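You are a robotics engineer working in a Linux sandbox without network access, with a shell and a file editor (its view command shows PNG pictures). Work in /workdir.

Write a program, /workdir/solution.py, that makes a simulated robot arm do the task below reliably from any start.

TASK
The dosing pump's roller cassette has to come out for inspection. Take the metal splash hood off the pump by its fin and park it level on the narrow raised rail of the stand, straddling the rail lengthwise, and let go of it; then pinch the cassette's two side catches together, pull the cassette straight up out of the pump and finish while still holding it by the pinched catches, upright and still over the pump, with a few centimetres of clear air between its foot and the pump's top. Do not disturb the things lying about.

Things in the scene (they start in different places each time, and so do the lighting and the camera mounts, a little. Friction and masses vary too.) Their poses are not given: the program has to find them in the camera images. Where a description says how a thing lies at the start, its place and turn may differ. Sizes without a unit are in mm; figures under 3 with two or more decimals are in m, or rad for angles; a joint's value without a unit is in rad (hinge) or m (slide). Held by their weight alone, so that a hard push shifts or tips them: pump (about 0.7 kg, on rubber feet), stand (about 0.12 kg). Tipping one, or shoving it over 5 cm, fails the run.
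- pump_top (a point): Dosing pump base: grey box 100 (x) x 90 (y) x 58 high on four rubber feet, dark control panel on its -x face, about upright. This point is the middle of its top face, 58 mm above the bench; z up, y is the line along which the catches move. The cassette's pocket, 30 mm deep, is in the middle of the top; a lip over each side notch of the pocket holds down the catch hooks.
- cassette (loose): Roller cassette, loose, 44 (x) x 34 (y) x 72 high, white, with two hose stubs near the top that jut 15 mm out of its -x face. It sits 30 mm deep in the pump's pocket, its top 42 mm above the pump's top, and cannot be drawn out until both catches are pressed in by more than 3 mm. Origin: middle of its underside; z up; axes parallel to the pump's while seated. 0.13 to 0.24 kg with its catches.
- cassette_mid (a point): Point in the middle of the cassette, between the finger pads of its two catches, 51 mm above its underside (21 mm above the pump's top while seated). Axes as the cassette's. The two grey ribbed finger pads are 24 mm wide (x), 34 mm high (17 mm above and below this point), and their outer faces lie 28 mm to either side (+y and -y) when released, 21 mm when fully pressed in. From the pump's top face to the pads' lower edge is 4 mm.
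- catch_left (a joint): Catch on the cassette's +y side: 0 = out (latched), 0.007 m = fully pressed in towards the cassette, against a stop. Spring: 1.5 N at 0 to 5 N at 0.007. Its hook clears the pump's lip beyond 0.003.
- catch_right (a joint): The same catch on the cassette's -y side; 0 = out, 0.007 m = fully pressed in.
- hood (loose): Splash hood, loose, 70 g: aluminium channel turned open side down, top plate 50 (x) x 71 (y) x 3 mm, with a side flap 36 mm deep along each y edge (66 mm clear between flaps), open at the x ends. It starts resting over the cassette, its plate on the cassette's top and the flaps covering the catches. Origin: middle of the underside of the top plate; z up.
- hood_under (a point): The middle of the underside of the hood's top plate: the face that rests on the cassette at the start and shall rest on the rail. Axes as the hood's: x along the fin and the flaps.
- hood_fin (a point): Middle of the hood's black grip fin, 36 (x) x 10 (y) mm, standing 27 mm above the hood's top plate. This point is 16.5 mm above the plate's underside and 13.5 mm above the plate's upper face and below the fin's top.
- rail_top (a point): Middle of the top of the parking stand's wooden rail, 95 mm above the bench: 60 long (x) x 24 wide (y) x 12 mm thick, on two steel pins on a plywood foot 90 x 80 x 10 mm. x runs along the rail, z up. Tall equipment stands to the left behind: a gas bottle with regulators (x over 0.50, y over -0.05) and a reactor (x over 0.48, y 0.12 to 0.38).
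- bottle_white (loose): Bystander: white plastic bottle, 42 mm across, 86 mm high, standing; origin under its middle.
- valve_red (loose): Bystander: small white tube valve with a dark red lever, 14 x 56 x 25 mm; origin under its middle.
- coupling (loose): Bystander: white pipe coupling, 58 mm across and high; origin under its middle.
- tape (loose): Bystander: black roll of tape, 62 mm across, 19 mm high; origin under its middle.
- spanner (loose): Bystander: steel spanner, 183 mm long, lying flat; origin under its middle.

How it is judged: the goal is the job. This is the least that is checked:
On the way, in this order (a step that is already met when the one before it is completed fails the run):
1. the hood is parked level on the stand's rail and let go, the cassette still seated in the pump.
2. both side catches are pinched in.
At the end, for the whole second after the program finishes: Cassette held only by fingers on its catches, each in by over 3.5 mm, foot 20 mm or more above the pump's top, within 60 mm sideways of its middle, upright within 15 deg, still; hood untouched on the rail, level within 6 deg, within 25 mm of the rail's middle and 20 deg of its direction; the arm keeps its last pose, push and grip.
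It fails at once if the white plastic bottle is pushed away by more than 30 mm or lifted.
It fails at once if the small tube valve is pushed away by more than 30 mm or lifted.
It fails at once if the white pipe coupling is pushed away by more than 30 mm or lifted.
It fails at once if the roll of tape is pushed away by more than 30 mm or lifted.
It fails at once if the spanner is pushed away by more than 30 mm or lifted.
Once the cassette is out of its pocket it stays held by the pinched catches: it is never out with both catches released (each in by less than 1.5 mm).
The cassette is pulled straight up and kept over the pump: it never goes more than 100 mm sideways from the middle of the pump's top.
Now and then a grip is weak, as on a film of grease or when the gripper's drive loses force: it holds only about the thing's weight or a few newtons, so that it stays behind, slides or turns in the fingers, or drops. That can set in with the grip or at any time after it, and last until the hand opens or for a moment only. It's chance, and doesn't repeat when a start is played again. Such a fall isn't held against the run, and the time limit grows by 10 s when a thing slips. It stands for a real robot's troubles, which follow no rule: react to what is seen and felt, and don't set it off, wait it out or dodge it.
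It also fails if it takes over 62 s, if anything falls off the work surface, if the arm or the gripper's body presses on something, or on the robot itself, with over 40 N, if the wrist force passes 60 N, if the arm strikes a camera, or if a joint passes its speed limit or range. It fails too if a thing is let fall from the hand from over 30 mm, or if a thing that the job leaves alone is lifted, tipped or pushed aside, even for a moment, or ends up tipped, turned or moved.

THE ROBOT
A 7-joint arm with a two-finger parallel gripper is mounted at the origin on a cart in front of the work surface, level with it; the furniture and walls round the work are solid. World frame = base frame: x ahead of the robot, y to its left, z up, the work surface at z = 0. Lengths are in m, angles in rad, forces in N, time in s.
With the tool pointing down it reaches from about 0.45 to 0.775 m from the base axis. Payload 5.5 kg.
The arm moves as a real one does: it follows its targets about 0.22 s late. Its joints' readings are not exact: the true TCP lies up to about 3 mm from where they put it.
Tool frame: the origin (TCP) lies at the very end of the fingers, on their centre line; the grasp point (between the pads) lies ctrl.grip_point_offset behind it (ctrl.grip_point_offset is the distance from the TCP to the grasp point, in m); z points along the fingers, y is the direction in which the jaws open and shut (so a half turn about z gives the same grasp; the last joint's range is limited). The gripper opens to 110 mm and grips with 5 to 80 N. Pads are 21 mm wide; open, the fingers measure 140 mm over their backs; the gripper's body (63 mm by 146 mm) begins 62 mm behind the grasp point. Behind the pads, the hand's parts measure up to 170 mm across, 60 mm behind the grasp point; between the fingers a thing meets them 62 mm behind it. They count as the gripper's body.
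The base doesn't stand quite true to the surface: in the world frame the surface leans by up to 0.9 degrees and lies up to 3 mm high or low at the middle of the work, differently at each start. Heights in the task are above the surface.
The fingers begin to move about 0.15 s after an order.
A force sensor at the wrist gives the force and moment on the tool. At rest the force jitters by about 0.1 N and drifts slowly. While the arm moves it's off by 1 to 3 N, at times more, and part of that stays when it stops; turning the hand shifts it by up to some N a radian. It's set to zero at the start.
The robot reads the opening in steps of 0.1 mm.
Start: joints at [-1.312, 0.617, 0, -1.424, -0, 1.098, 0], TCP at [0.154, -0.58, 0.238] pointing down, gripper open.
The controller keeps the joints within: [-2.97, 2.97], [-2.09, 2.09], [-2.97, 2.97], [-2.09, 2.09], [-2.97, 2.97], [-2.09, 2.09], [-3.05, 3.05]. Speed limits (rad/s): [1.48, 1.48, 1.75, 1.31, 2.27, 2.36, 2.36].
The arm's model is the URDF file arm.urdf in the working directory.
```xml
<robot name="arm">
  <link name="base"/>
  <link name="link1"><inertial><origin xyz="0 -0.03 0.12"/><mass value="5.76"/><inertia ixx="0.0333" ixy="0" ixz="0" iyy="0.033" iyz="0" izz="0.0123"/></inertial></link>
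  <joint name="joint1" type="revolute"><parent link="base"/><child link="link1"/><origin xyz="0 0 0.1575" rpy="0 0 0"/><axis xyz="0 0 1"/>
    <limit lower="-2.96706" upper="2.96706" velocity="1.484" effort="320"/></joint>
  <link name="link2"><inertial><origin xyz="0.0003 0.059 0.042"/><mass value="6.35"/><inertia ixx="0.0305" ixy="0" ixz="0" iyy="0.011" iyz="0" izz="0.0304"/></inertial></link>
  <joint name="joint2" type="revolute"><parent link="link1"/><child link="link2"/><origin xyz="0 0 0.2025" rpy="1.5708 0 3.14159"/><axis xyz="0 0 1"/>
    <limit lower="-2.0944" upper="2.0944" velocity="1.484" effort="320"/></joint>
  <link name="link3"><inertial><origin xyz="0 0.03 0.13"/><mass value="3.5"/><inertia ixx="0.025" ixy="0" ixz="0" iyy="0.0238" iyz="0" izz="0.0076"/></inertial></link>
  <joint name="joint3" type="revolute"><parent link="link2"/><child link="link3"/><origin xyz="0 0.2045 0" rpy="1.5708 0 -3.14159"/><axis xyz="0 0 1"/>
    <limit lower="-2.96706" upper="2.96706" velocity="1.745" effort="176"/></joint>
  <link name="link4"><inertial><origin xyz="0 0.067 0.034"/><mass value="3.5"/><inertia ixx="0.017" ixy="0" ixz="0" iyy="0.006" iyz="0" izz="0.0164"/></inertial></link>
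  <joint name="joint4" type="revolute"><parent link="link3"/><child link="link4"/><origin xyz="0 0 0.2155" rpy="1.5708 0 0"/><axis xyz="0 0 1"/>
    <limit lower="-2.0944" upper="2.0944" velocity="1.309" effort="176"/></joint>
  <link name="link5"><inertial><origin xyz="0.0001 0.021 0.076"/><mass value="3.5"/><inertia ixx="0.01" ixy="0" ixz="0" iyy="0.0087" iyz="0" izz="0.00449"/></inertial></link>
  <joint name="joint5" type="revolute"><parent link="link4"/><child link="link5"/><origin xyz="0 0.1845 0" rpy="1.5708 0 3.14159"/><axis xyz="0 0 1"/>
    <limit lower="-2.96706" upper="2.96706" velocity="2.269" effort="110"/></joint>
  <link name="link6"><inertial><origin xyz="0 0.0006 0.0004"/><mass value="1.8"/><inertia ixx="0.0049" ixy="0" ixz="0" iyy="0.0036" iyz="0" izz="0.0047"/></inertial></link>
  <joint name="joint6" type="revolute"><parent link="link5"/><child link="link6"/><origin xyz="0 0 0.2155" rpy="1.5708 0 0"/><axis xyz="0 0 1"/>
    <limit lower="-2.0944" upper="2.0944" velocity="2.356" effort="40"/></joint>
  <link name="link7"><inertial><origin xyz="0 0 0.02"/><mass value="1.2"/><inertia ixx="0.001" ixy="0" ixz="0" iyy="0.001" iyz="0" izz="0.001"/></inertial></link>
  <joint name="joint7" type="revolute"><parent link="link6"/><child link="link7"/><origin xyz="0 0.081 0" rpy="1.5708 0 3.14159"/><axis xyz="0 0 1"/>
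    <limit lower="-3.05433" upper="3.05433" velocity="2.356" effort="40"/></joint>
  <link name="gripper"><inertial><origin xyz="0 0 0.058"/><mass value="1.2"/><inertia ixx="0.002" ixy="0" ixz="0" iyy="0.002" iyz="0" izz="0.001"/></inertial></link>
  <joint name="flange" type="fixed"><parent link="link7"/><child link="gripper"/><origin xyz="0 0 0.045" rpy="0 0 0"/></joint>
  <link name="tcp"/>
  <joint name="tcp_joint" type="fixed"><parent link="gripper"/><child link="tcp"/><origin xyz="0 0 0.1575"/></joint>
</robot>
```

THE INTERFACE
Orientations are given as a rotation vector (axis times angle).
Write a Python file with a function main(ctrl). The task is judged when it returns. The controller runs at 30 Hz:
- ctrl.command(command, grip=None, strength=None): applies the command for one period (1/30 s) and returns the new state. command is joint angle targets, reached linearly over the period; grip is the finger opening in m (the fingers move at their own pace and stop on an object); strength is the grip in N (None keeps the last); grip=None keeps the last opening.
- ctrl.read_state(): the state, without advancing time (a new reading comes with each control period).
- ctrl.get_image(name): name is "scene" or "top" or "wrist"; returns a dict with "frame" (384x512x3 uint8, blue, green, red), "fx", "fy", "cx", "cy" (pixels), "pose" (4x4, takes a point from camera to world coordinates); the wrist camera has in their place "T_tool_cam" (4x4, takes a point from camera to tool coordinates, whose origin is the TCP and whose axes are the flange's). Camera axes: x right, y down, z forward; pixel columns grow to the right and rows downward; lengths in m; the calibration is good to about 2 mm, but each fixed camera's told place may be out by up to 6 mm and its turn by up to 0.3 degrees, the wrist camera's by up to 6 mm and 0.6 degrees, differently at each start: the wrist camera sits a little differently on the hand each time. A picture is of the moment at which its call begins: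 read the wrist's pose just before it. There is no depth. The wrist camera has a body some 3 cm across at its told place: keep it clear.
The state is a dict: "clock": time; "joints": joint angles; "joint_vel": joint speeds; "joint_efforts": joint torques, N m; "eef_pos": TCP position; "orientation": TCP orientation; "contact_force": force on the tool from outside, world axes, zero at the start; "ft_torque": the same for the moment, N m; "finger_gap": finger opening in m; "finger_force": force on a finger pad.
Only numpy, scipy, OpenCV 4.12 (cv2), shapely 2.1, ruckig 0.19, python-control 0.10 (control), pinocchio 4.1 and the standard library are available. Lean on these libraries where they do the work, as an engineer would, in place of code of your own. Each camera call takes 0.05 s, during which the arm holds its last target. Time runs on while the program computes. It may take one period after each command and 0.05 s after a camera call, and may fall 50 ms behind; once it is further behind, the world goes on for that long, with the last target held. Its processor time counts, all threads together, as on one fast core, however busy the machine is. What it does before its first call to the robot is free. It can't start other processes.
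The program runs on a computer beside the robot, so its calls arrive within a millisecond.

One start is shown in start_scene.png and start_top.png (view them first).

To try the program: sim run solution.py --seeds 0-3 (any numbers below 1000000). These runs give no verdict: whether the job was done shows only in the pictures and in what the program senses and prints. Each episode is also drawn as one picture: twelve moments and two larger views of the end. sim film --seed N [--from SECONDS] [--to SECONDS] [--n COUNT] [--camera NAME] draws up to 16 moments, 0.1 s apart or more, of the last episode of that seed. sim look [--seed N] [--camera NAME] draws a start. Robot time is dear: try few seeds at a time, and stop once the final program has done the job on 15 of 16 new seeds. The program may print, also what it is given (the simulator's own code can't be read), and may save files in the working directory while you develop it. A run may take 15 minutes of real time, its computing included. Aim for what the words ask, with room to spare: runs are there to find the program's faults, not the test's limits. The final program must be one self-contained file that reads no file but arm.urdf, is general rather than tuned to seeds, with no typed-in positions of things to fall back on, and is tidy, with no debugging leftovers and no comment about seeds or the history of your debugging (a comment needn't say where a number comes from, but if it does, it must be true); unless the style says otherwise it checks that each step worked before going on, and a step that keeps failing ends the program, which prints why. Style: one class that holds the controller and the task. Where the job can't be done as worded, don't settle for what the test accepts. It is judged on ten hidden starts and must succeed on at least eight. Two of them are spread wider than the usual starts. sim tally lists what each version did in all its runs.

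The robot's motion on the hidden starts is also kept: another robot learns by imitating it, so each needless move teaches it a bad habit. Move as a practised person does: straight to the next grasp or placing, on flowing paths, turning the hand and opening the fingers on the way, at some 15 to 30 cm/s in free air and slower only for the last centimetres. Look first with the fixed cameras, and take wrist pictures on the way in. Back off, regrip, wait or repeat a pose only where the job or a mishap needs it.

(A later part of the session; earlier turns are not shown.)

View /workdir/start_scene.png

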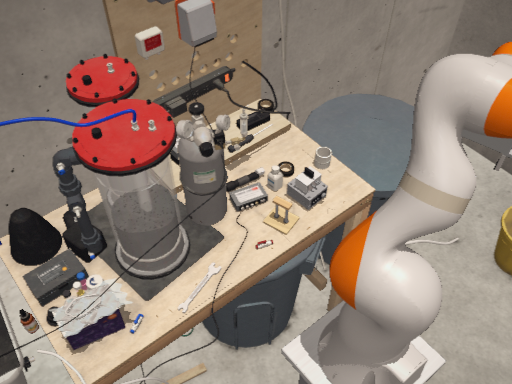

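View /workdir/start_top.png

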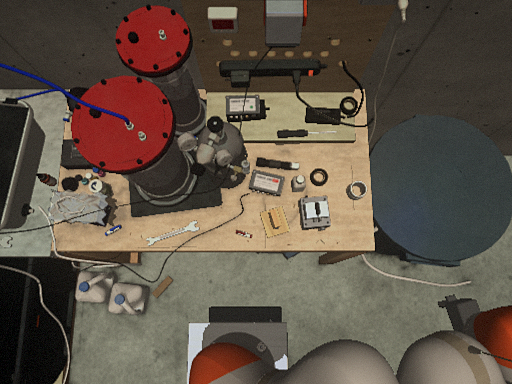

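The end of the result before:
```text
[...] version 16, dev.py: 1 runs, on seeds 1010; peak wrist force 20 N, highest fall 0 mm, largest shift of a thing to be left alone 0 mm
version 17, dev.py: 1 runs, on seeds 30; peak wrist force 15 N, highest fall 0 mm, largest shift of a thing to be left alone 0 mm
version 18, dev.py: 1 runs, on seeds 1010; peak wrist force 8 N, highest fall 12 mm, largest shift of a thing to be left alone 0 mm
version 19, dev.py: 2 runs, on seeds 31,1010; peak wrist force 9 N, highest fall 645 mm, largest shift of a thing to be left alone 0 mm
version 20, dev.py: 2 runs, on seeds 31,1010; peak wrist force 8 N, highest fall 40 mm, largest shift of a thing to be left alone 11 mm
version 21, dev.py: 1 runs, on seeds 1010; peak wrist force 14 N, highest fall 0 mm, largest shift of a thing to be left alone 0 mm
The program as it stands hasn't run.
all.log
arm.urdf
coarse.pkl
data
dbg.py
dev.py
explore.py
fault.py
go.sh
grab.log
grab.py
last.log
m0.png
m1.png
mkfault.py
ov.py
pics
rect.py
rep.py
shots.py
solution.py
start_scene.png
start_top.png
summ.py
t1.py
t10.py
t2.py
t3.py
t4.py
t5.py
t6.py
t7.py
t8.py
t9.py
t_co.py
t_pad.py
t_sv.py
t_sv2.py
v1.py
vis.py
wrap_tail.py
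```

```bash
cd /workdir && sed -n 340,602p solution.py
```

```bash
cd /workdir && sim run solution.py --seeds 2000-2007 2>&1 | tail -60
```

```text
    starts = search(shape, views[-1:], guess[:3, 3] + grid(steps, steps, [0]),
                    turns(span(degrees, 2.5)) @ guess[:3, :3], blur=2.0)
    return best_fit(shape, views, starts, spread)


def is_hood(view, T, quality):
    """Whether a fitted pose is beyond doubt the hood with its fin up: a black fin on a lighter plate."""
    if quality < GOOD_FIT or tilt(T) > 25:
        return False
    fin = apply(T, MM * grid([-10, 0, 10], [0], [20]))
    plate = apply(T, MM * grid([-15, 0, 15], [-28, -20, 20, 28], [3]))
    return np.median(colours_at(view, fin)) < 0.65 * np.median(colours_at(view, plate))


def search_for_hood(view, around):
    """The pose of a fallen hood within 16 cm of a point on the bench, or None."""
    steps = span(0.16, 3 * MM)
    places = around + grid(steps, steps, np.arange(48, 122, 6) * MM)
    places = places[looks_black(view, places, 0.3)]
    hand, fingers = view.blockers[0]
    places = places[~hidden(relative(hand, view.pose)[:3, 3], apply(np.linalg.inv(hand), places), fingers)]
    for tilts in ([0], [-16, 0, 16]):
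        rotations = turns(np.arange(-90, 90, 10), tilts, tilts)
        starts = search(HOOD, [view], places, rotations, 2.0, np.array([0, 0, FIN_MIDDLE]), count=6)
        fits = [fit(HOOD, [view], T, FALLEN, reaches=(8, 5, 3, 2)) for T in starts]
        fits = [(T, quality) for T, quality in fits if is_hood(view, T, quality)]
        if fits:
            return max(fits, key=lambda r: r[1])[0]
    return None


def calibrate_wrist_camera(shot, gap):
    """The camera's pose in the hand frame, corrected by where the black finger pads appear."""
    view, pads = make_view(shot, TURN_OVER @ shot["T_tool_cam"]), finger_pads(gap)
    places = grid(span(9 * MM, 0.6 * MM), span(9 * MM, 0.6 * MM), span(5 * MM, 2.5 * MM))
    starts = search(pads, [view], places, turns([0]), blur=1.2)
    T, quality = best_fit(pads, [view], starts, CAMERA_MOUNT, reaches=(5, 4, 3, 2))
    return relative(T, view.pose), quality


# ---------------------------------------------------------------- the job

class Mishap(Exception):
    """A step went wrong and can be tried again."""


class Failure(Exception):
    """The job can't go on."""


class CassetteJob:
    def __init__(self, ctrl):
        cv2.setNumThreads(1)
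        self.model = pin.buildModelFromUrdf("arm.urdf")
        self.data = self.model.createData()
        self.tcp = self.model.getFrameId("tcp")
        self.ctrl = ctrl
        self.state = ctrl.read_state()
        self.joints = np.array(self.state["joints"])
        self.goal = coordinates(self.hand())
        self.strokes = []
        self.path_time = 0.0
        self.commanded_at = self.state["clock"]
        self.opening = self.strength = None
        self.held = None            # the Grip in use
        self.in_hand = None         # pose of the held thing in the hand frame
        self.felt_weak = False      # whether the pads' force has sagged since the grip was made
        self.unloaded_force = 0.0   # upward wrist force just before the cassette is gripped
        self.mount = None           # pose of the wrist camera in the hand frame
        self.pump = self.stand = self.hood = self.cassette = None
        self.views = []             # the last few wrist pictures

    def run(self):
        self.survey()
        self.keep_trying("park the hood", self.park_hood)
        self.keep_trying("pull the cassette", self.pull_cassette)
        hood, cassette = relative(self.stand, self.hood), relative(self.pump, self.held_pose())
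        print(f"Done: the hood is parked {np.hypot(*hood[:2, 3]) / MM:.1f} mm from the rail's middle; the cassette "
              f"hangs {(cassette[2, 3] - PUMP_TOP) / MM:.0f} mm over the pump, tilted {tilt(cassette):.1f} deg, "
              f"pinched to {self.state['finger_gap'] / MM:.1f} mm.")

    def keep_trying(self, what, action):
        for attempt in range(TRIES):
            try:
                return action(retry=attempt > 0)
            except Mishap as mishap:
                print(f"{self.state['clock']:.1f} s: {mishap}")
                self.halt()
        raise Failure(f"could not {what} in {TRIES} tries")

    # ------------------------------------------------------------ motion

    def hand_at(self, joints):
        pin.framesForwardKinematics(self.model, self.data, joints)
        return self.data.oMf[self.tcp].homogeneous @ TURN_OVER

    def hand(self):
        return self.hand_at(np.array(self.state["joints"]))

    def move(self, target, speed):
        """Add a straight stroke from the last goal to a hand pose. Returns the path time at which it ends."""
        change = coordinates(target) - self.goal
        length = max(np.linalg.norm(change[:3]), TURN_RADIUS * np.linalg.norm(change[3:]), 1e-6)
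        limits = ruckig.InputParameter(1)
        limits.target_position, limits.max_velocity = [length], [speed]
        limits.max_acceleration, limits.max_jerk = [0.8], [6.0]
        profile = ruckig.Trajectory(1)
        ruckig.Ruckig(1).calculate(limits, profile)
        self.strokes.append(Stroke(self.path_time, profile, change, length))
        self.goal = self.goal + change
        return self.path_time + profile.duration

    def strokes_end(self):
        return max([s.start + s.profile.duration for s in self.strokes] + [self.path_time])

    def rise(self, height):
        return self.move(up(height) @ from_coordinates(self.goal), LIFT_SPEED)

    def rise_to(self, height):
        """Start straight up to a fingertip height over the bench, unless the goal is that high already."""
        lack = self.pump[2, 3] + height - self.goal[2]
        return self.rise(lack) if lack > MM else self.path_time

    def solve_joints(self, hand):
        """Inverse kinematics near the last targets, joint 3 kept still. At a joint's limit the hand's tilt yields."""
        free, joints = [0, 1, 3, 4, 5, 6], self.joints.copy()
        limits, weights = self.model.upperPositionLimit[free] - 0.02, np.array([1, 1, 1, 0.01, 0.01, 0.01])
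        for _ in range(3):
            now = self.hand_at(joints)
            error = np.r_[hand[:3, 3] - now[:3, 3], pin.log3(hand[:3, :3] @ now[:3, :3].T)]
            jacobian = pin.computeFrameJacobian(self.model, self.data, joints, self.tcp, pin.LOCAL_WORLD_ALIGNED)
            joints[free] += lsq_linear(weights[:, None] * jacobian[:, free], weights * error,
                                       (-limits - joints[free], limits - joints[free]), method="bvls").x
        if np.linalg.norm(error[:3]) > MM or np.linalg.norm(error[3:]) > 0.25:
            raise Failure("the next pose is out of the arm's reach")
        return joints

    def step(self):
        """One control period along the strokes. Time spent on a picture is made up, so the pace stays even."""
        behind = self.ctrl.read_state()["clock"] - self.commanded_at
        self.path_time += DT + np.clip(behind, 0, 1.5 * DT)
        self.strokes = [s for s in self.strokes if self.path_time < s.start + s.profile.duration]
        to_go = sum(s.change * (1 - s.profile.at_time(self.path_time - s.start)[0][0] / s.length)
                    for s in self.strokes)
        self.joints = self.solve_joints(from_coordinates(self.goal - to_go))
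        self.state = self.ctrl.command(self.joints, grip=self.opening, strength=self.strength)
        self.commanded_at = self.state["clock"]

    def advance(self):
        """One control period, feeling whether what is held is still held well."""
        self.step()
        if self.held and self.state["finger_gap"] < self.held.narrowest:
            name, self.held = self.held.name, None
            raise Mishap(f"the {name} slipped out of the fingers")
        if self.held and not self.is_firm(self.held):
            self.felt_weak = True

    def follow(self, until):
        while self.path_time < until:
            self.advance()

    def arrive(self, tolerance):
        """Bring the empty hand to its goal, which the arm reaches later than its targets do."""
        deadline = self.strokes_end() + 1.0
        while self.strokes or np.linalg.norm(self.hand()[:3, 3] - self.goal[:3]) > tolerance:
            self.step()
            if self.path_time > deadline or np.linalg.norm(self.state["contact_force"]) > BUMP_FORCE:
                self.halt()
                self.follow(self.rise(15 * MM))
                raise Mishap("the hand met something on its way")

    def halt(self):
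        self.strokes = []
        self.goal = coordinates(self.hand())

    def force_up(self):
        return self.state["contact_force"][2]

    # ------------------------------------------------------------ gripping

    def grasp_pose(self, grip, thing, lean):
        """The hand pose for a grip on a thing. A tilt as small as the measuring error is ignored."""
        thing = thing if tilt(thing) > 3 else levelled(thing)
        return thing @ pose((0, 0, grip.height), (0, -lean, 0)) @ up(-self.ctrl.grip_point_offset)

    def held_pose(self):
        return self.hand() @ self.in_hand

    def is_firm(self, grip):
        return (grip.narrowest < self.state["finger_gap"] < grip.widest
                and self.state["finger_force"] > 0.7 * grip.strength)

    def close_on(self, grip, thing):
        self.opening, self.strength = 0.0, grip.strength
        deadline, firm_periods = self.path_time + 0.8, 0
        while firm_periods < 2:
            if self.path_time > deadline:
                raise Mishap(f"no firm grip on the {grip.name}")
            self.step()
            firm_periods = firm_periods + 1 if self.is_firm(grip) else 0
        x, _, z, _, pitch, _ = coordinates(relative(self.hand(), thing))
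        self.held, self.in_hand, self.felt_weak = grip, pose((x, 0, z), (0, pitch, 0)), False
        self.in_hand, _ = fit(grip.shape, [self.look_into_hand()], self.in_hand, AS_GRIPPED)

    def let_go(self, opening):
        self.held, self.opening = None, opening
        deadline = self.path_time + 1.0
        while self.state["finger_gap"] < opening - 10 * MM:
            if self.path_time > deadline:
                raise Failure("the fingers don't open")
            self.step()

    def lower_towards(self, place, speed, height=4.5 * MM):
        return self.move(up(height) @ place @ np.linalg.inv(self.in_hand), speed)

    def set_down(self, place, opening, returning=False):
        """Lower the held thing to a pose, the last bit slowly, until it is felt to rest. Then let go.

        A weak grip passes on too little force to feel, and a thing returning along its own way has support below.
        """
        grip, forces = self.held, [self.force_up()]

        def is_high():
            return self.held_pose()[2, 3] > place[2, 3] + 9 * MM

        def touches(until):
            while self.path_time < until:
                self.advance()
                if self.force_up() > np.median(forces[-15:]) + (SNAG_FORCE if is_high() else TOUCH_FORCE):
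                    return True
                forces.append(self.force_up())
            return False

        self.lower_towards(place, PUT_BACK_SPEED if returning else NEAR_SPEED)
        if touches(self.strokes_end()) or touches(self.lower_towards(place, TOUCH_SPEED, -6 * MM)):
            self.halt()
            self.goal[2] += 0.8 * MM        # takes the load off the stiff arm before the fingers open
            if is_high() and not returning:
                raise Mishap(f"the {grip.name} snagged on its way down")
        elif not returning and self.is_firm(grip) and not self.has_slipped():
            raise Mishap(f"felt nothing under the {grip.name}")
        self.let_go(opening)

    def put_back(self, place, why):
        """Return a badly held thing to where it came from, for a new grip."""
        self.halt()
        self.follow(self.path_time + 0.25)      # the jolt of braking would be taken for a touch
        self.has_slipped()
        self.set_down(place, self.held.opening, returning=True)
        raise Mishap(why)

    # ------------------------------------------------------------ looking

    def look(self):
        """Take a wrist picture and add it to the recent views."""
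        self.state = self.ctrl.read_state()
        hand = self.hand_at(np.array(self.state["joints"]) - PICTURE_LAG * np.array(self.state["joint_vel"]))
        blockers = [(hand, hand_boxes(self.state["finger_gap"]))]
        if self.held:
            blockers.append((hand @ self.in_hand, self.held.shape.solids))
        self.views = self.views[-2:] + [make_view(self.ctrl.get_image("wrist"), hand @ self.mount, blockers)]
        return self.views[-1]
```

```text
seed 2000: ran (13.22 s, 0.14 s of it while the program computed)
  peaks (forces smoothed over 0.04 s; joint_speed as a share of its limit): {'wrist_N': 19.09, 'joint_speed': 0.48}
  printed:
    Done: the hood is parked 0.4 mm from the rail's middle; the cassette hangs 40 mm over the pump, tilted 0.8 deg, pinched to 40.5 mm.
seed 2001: ran (12.19 s, 0.11 s of it while the program computed)
  peaks (forces smoothed over 0.04 s; joint_speed as a share of its limit): {'wrist_N': 18.23, 'joint_speed': 0.42}
  printed:
    Done: the hood is parked 0.0 mm from the rail's middle; the cassette hangs 40 mm over the pump, tilted 0.9 deg, pinched to 40.5 mm.
seed 2002: ran (12.82 s, 0.13 s of it while the program computed)
  peaks (forces smoothed over 0.04 s; joint_speed as a share of its limit): {'wrist_N': 19.03, 'joint_speed': 0.55}
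  printed:
    Done: the hood is parked 0.0 mm from the rail's middle; the cassette hangs 40 mm over the pump, tilted 0.8 deg, pinched to 40.5 mm.
seed 2003: ran (13.6 s, 0.12 s of it while the program computed)
  peaks (forces smoothed over 0.04 s; joint_speed as a share of its limit): {'wrist_N': 19.09, 'joint_speed': 0.44}
  printed:
    Done: the hood is parked 0.1 mm from the rail's middle; the cassette hangs 40 mm over the pump, tilted 0.3 deg, pinched to 40.4 mm.
seed 2004: ran (12.12 s, 0.13 s of it while the program computed)
  peaks (forces smoothed over 0.04 s; joint_speed as a share of its limit): {'wrist_N': 14.37, 'joint_speed': 0.52}
  printed:
    Done: the hood is parked 0.1 mm from the rail's middle; the cassette hangs 40 mm over the pump, tilted 0.6 deg, pinched to 40.5 mm.
seed 2005: ran (13.27 s, 0.15 s of it while the program computed)
  peaks (forces smoothed over 0.04 s; joint_speed as a share of its limit): {'wrist_N': 21.55, 'joint_speed': 0.57}
  printed:
    Done: the hood is parked 0.2 mm from the rail's middle; the cassette hangs 40 mm over the pump, tilted 0.5 deg, pinched to 40.5 mm.
seed 2006: ran (11.49 s, 0.14 s of it while the program computed)
  peaks (forces smoothed over 0.04 s; joint_speed as a share of its limit): {'wrist_N': 14.78, 'joint_speed': 0.52}
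  printed:
    Done: the hood is parked 0.2 mm from the rail's middle; the cassette hangs 40 mm over the pump, tilted 0.3 deg, pinched to 40.5 mm.
seed 2007: ran (12.18 s, 0.17 s of it while the program computed)
  peaks (forces smoothed over 0.04 s; joint_speed as a share of its limit): {'wrist_N': 16.8, 'joint_speed': 0.36}
  printed:
    Done: the hood is parked 0.2 mm from the rail's middle; the cassette hangs 40 mm over the pump, tilted 0.4 deg, pinched to 40.5 mm.
seed 2000 drawn, picture: /workdir/pics/film_91_2000.png
seed 2001 drawn, picture: /workdir/pics/film_91_2001.png
seed 2002 drawn, picture: /workdir/pics/film_91_2002.png
seed 2003 drawn, picture: /workdir/pics/film_91_2003.png
seed 2004 drawn, picture: /workdir/pics/film_91_2004.png
seed 2005 drawn, picture: /workdir/pics/film_91_2005.png
seed 2006 drawn, picture: /workdir/pics/film_91_2006.png
seed 2007 drawn, picture: /workdir/pics/film_91_2007.png
8 run
```

```bash
cd /workdir && sim run solution.py --seeds 2008-2015 2>&1 | tail -60
```

View /workdir/pics/film_91_2000.png

```text
seed 2008: ran (11.99 s, 0.07 s of it while the program computed)
  peaks (forces smoothed over 0.04 s; joint_speed as a share of its limit): {'wrist_N': 21.64, 'joint_speed': 0.34}
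  printed:
    Done: the hood is parked 0.2 mm from the rail's middle; the cassette hangs 40 mm over the pump, tilted 0.8 deg, pinched to 40.4 mm.
seed 2009: ran (16.22 s, 0.14 s of it while the program computed)
  peaks (forces smoothed over 0.04 s; joint_speed as a share of its limit): {'wrist_N': 14.77, 'joint_speed': 0.34}
  printed:
    6.2 s: the grip on the hood is weak
    Done: the hood is parked 0.2 mm from the rail's middle; the cassette hangs 40 mm over the pump, tilted 1.3 deg, pinched to 40.4 mm.
seed 2010: ran (12.68 s, 0.23 s of it while the program computed)
  peaks (forces smoothed over 0.04 s; joint_speed as a share of its limit): {'wrist_N': 14.79, 'joint_speed': 0.39}
  printed:
    Done: the hood is parked 0.7 mm from the rail's middle; the cassette hangs 40 mm over the pump, tilted 0.2 deg, pinched to 40.5 mm.
seed 2011: ran (13.51 s, 0.16 s of it while the program computed)
  peaks (forces smoothed over 0.04 s; joint_speed as a share of its limit): {'wrist_N': 19.91, 'joint_speed': 0.55}
  printed:
    Done: the hood is parked 0.2 mm from the rail's middle; the cassette hangs 40 mm over the pump, tilted 0.9 deg, pinched to 40.5 mm.
seed 2012: ran (12.88 s, 0.13 s of it while the program computed)
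  peaks (forces smoothed over 0.04 s; joint_speed as a share of its limit): {'wrist_N': 21.2, 'joint_speed': 0.46}
  printed:
    Done: the hood is parked 0.1 mm from the rail's middle; the cassette hangs 40 mm over the pump, tilted 0.6 deg, pinched to 40.5 mm.
seed 2013: ran (12.33 s, 0.12 s of it while the program computed)
  peaks (forces smoothed over 0.04 s; joint_speed as a share of its limit): {'wrist_N': 18.72, 'joint_speed': 0.5}
  printed:
    Done: the hood is parked 0.1 mm from the rail's middle; the cassette hangs 40 mm over the pump, tilted 1.1 deg, pinched to 40.4 mm.
seed 2014: ran (12.38 s, 0.13 s of it while the program computed)
  peaks (forces smoothed over 0.04 s; joint_speed as a share of its limit): {'wrist_N': 13.8, 'joint_speed': 0.41}
  printed:
    Done: the hood is parked 0.7 mm from the rail's middle; the cassette hangs 40 mm over the pump, tilted 0.6 deg, pinched to 40.4 mm.
seed 2015: ran (13.16 s, 0.17 s of it while the program computed)
  peaks (forces smoothed over 0.04 s; joint_speed as a share of its limit): {'wrist_N': 17.06, 'joint_speed': 0.4}
  printed:
    Done: the hood is parked 2.3 mm from the rail's middle; the cassette hangs 40 mm over the pump, tilted 1.0 deg, pinched to 40.5 mm.
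seed 2008 drawn, picture: /workdir/pics/film_99_2008.png
seed 2009 drawn, picture: /workdir/pics/film_99_2009.png
seed 2010 drawn, picture: /workdir/pics/film_99_2010.png
seed 2011 drawn, picture: /workdir/pics/film_99_2011.png
seed 2012 drawn, picture: /workdir/pics/film_99_2012.png
seed 2013 drawn, picture: /workdir/pics/film_99_2013.png
seed 2014 drawn, picture: /workdir/pics/film_99_2014.png
seed 2015 drawn, picture: /workdir/pics/film_99_2015.png
8 run
```

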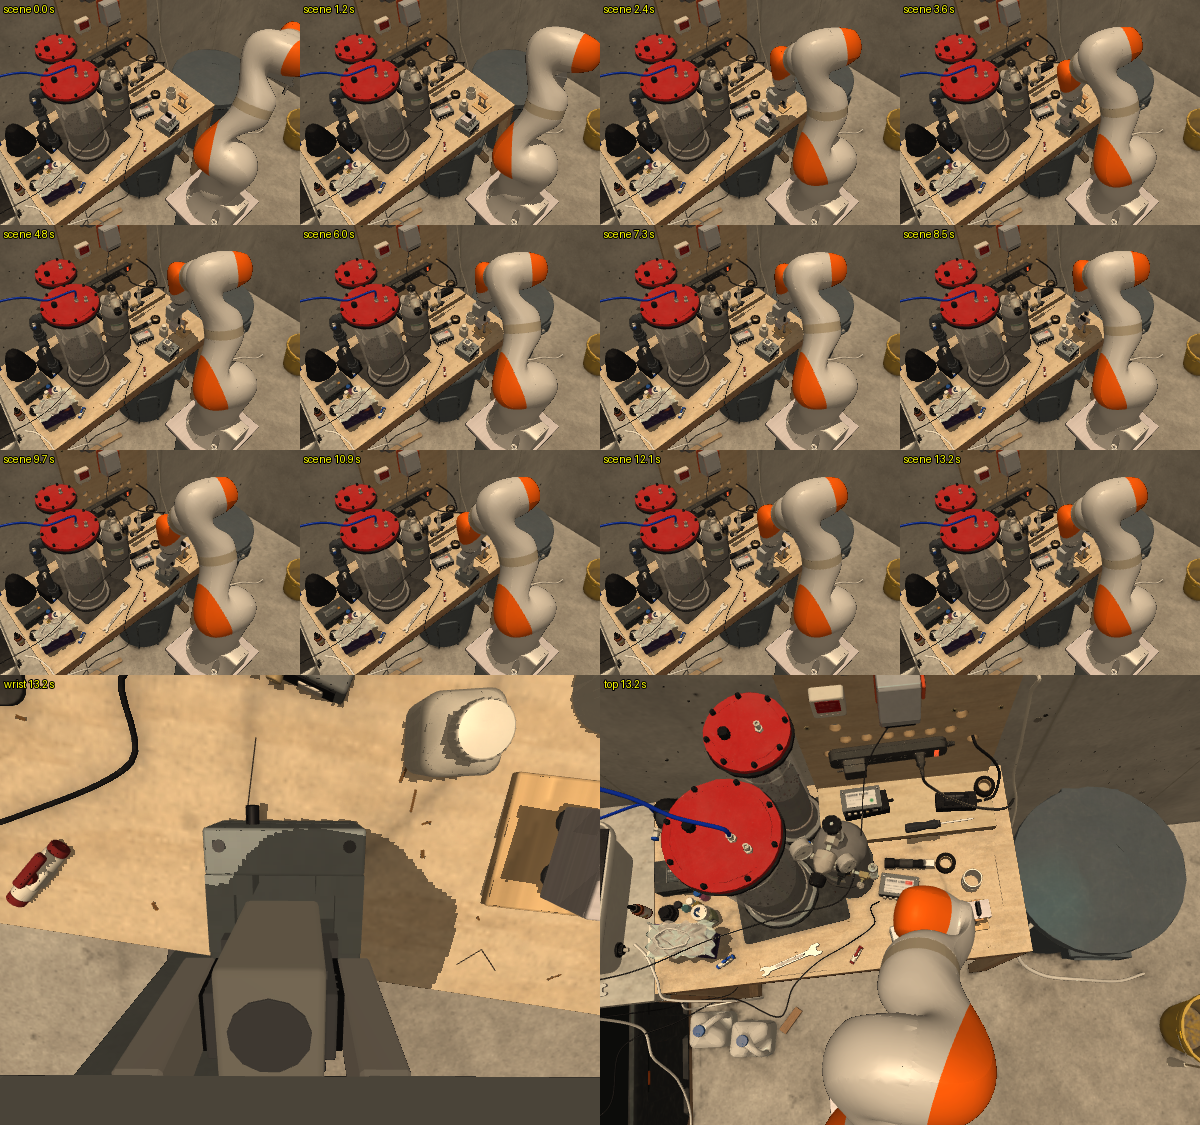

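```bash
cd /workdir && python3 -c "
import cv2,glob,numpy as np
ims=[];tops=[]
for s in range(2000,2016):
    f=sorted(glob.glob(f'pics/film_*_{s}.png'))[0]
    im=cv2.imread(f)
    a=cv2.resize(im[675:,:600],(440,330)); cv2.putText(a,str(s),(5,320),0,0.7,(0,255,255),2); ims.append(a)
    b=cv2.resize(im[800:1010,830:1110],(440,330),interpolation=cv2.INTER_CUBIC); cv2.putText(b,str(s),(5,320),0,0.7,(0,255,255),2); tops.append(b)
cv2.imwrite('m0.png',np.vstack([np.hstack(ims[i:i+4]) for i in range(0,16,4)]))
cv2.imwrite('m1.png',np.vstack([np.hstack(tops[i:i+4]) for i in range(0,16,4)]))
"; sim film --seed 2009 --from 3.5 --to 11 --n 16 --camera wrist; sim tally | tail -4
```

View /workdir/m0.png

```text
picture: /workdir/pics/part_2_2009.png
version 19, dev.py: 2 runs, on seeds 31,1010; peak wrist force 9 N, highest fall 645 mm, largest shift of a thing to be left alone 0 mm
version 20, dev.py: 2 runs, on seeds 31,1010; peak wrist force 8 N, highest fall 40 mm, largest shift of a thing to be left alone 11 mm
version 21, dev.py: 1 runs, on seeds 1010; peak wrist force 14 N, highest fall 0 mm, largest shift of a thing to be left alone 0 mm
version 22, solution.py as it stands: 16 runs, on seeds 2000-2015; peak wrist force 22 N, highest fall 0 mm, largest shift of a thing to be left alone 0 mm
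```

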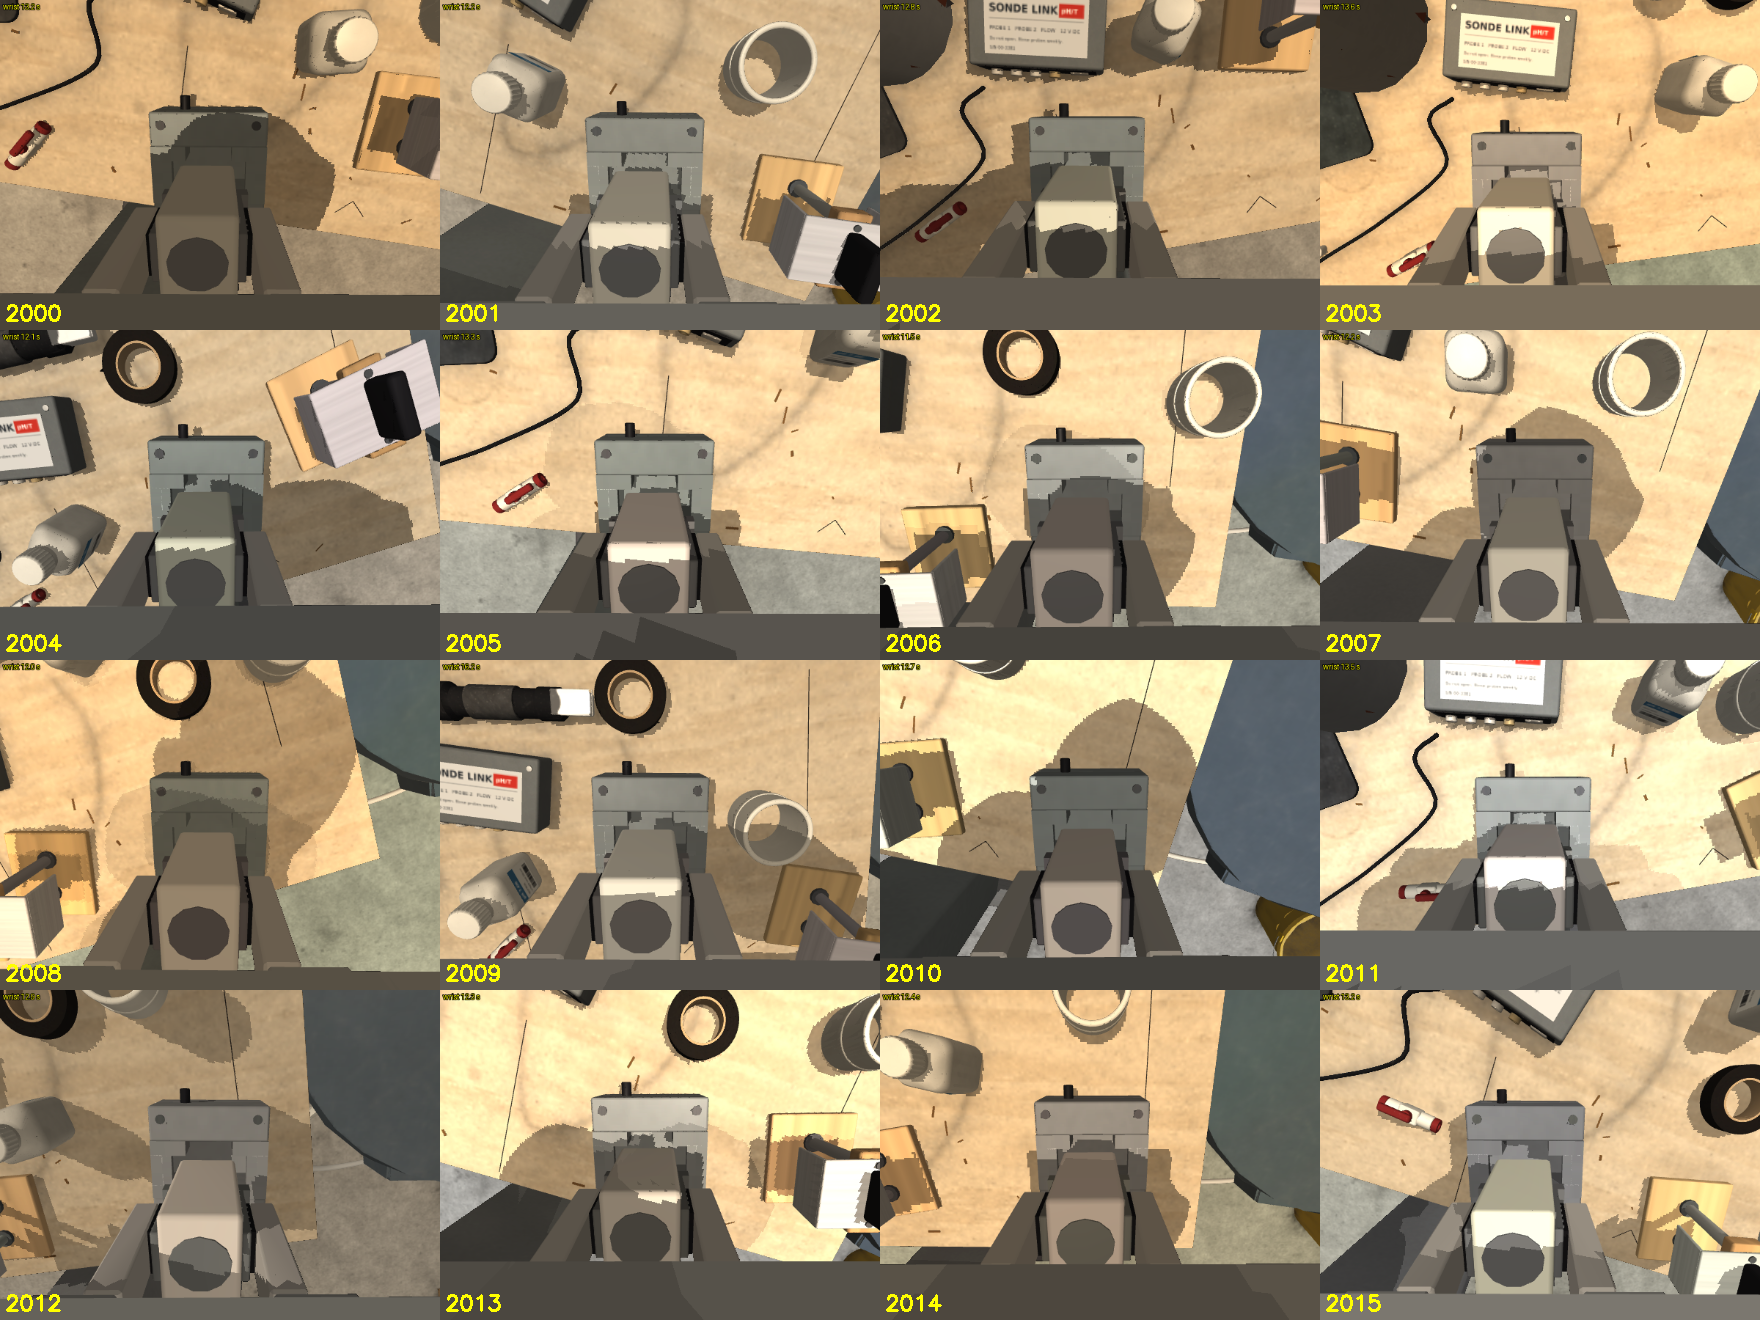

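View /workdir/m1.png

View /workdir/pics/part_2_2009.png

```bash
cd /workdir && python3 - <<'E'
import ast,re,collections
src=open('solution.py').read()
t=ast.parse(src)
names=set()
for n in ast.walk(t):
    if isinstance(n,(ast.FunctionDef,ast.ClassDef)): names.add(n.name)
    if isinstance(n,ast.Name) and isinstance(n.ctx,ast.Store): names.add(n.id)
    if isinstance(n,ast.Attribute) and isinstance(n.ctx,ast.Store): names.add(n.attr)
    if isinstance(n,ast.alias): names.add(n.asname or n.name)
print([n for n in names if len(re.findall(r'\b'+n+r'\b',src))<2])
print(max(map(len,src.splitlines())), len(src.splitlines()), re.findall(r'(?i)seed|debug|open\(',src))
E
sim tally
```

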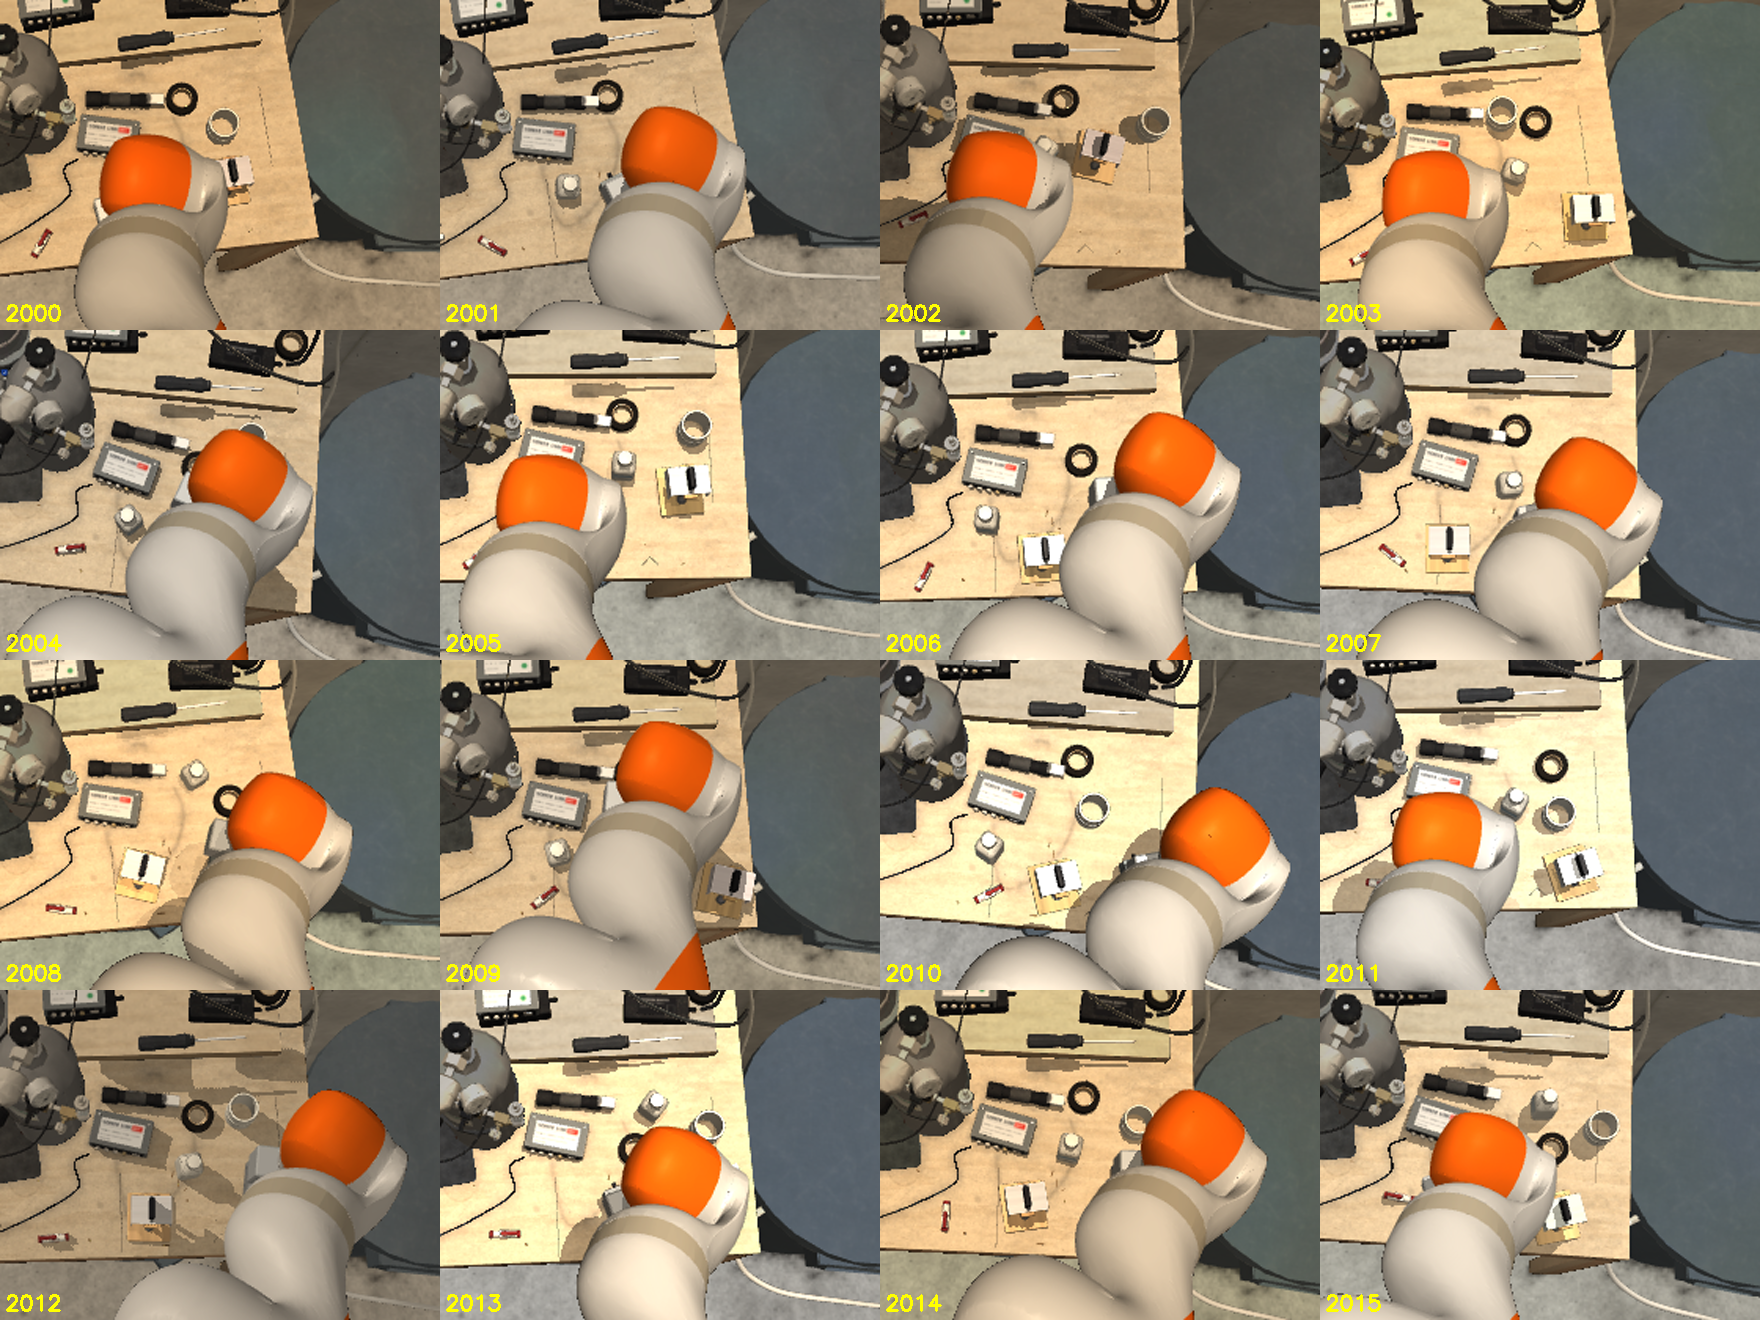

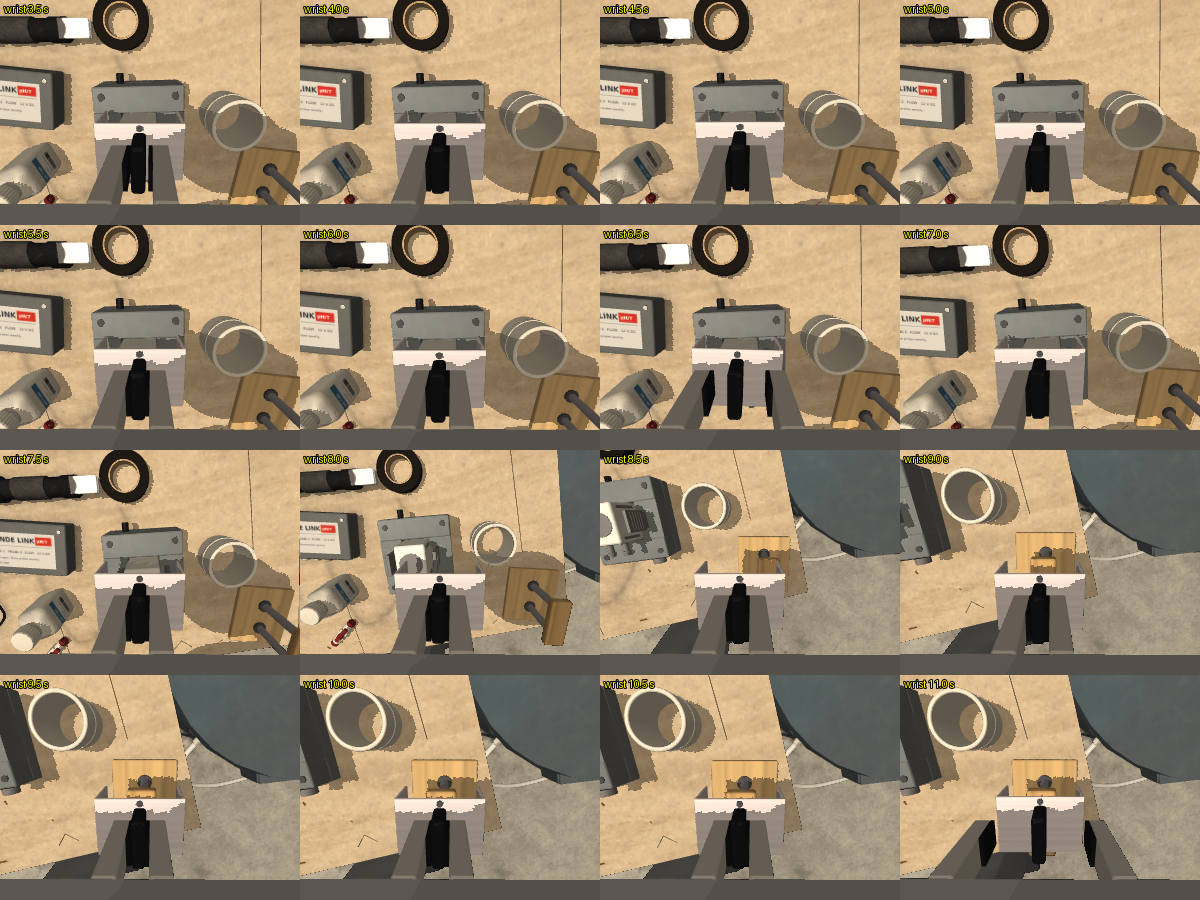

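```text
['main', 'max_velocity', '__init__', 'max_jerk', 'max_acceleration', 'target_position']
120 890 []
versions 1-10: 53 runs
version 11, dev.py: 1 runs, on seeds 24; peak wrist force 23 N, highest fall 0 mm, largest shift of a thing to be left alone 0 mm
version 12, dev.py: 2 runs, on seeds 25-26; peak wrist force 20 N, highest fall 32 mm, largest shift of a thing to be left alone 0 mm
version 13, dev.py: 2 runs, on seeds 27-28; peak wrist force 24 N, highest fall 0 mm, largest shift of a thing to be left alone 0 mm
version 14, solution.py: 16 runs, on seeds 1000-1015; peak wrist force 22 N, highest fall 0 mm, largest shift of a thing to be left alone 0 mm
version 15, dev.py: 1 runs, on seeds 1010; peak wrist force 19 N, highest fall 0 mm, largest shift of a thing to be left alone 0 mm
version 16, dev.py: 1 runs, on seeds 1010; peak wrist force 20 N, highest fall 0 mm, largest shift of a thing to be left alone 0 mm
version 17, dev.py: 1 runs, on seeds 30; peak wrist force 15 N, highest fall 0 mm, largest shift of a thing to be left alone 0 mm
version 18, dev.py: 1 runs, on seeds 1010; peak wrist force 8 N, highest fall 12 mm, largest shift of a thing to be left alone 0 mm
version 19, dev.py: 2 runs, on seeds 31,1010; peak wrist force 9 N, highest fall 645 mm, largest shift of a thing to be left alone 0 mm
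version 20, dev.py: 2 runs, on seeds 31,1010; peak wrist force 8 N, highest fall 40 mm, largest shift of a thing to be left alone 11 mm
version 21, dev.py: 1 runs, on seeds 1010; peak wrist force 14 N, highest fall 0 mm, largest shift of a thing to be left alone 0 mm
version 22, solution.py as it stands: 16 runs, on seeds 2000-2015; peak wrist force 22 N, highest fall 0 mm, largest shift of a thing to be left alone 0 mm
```

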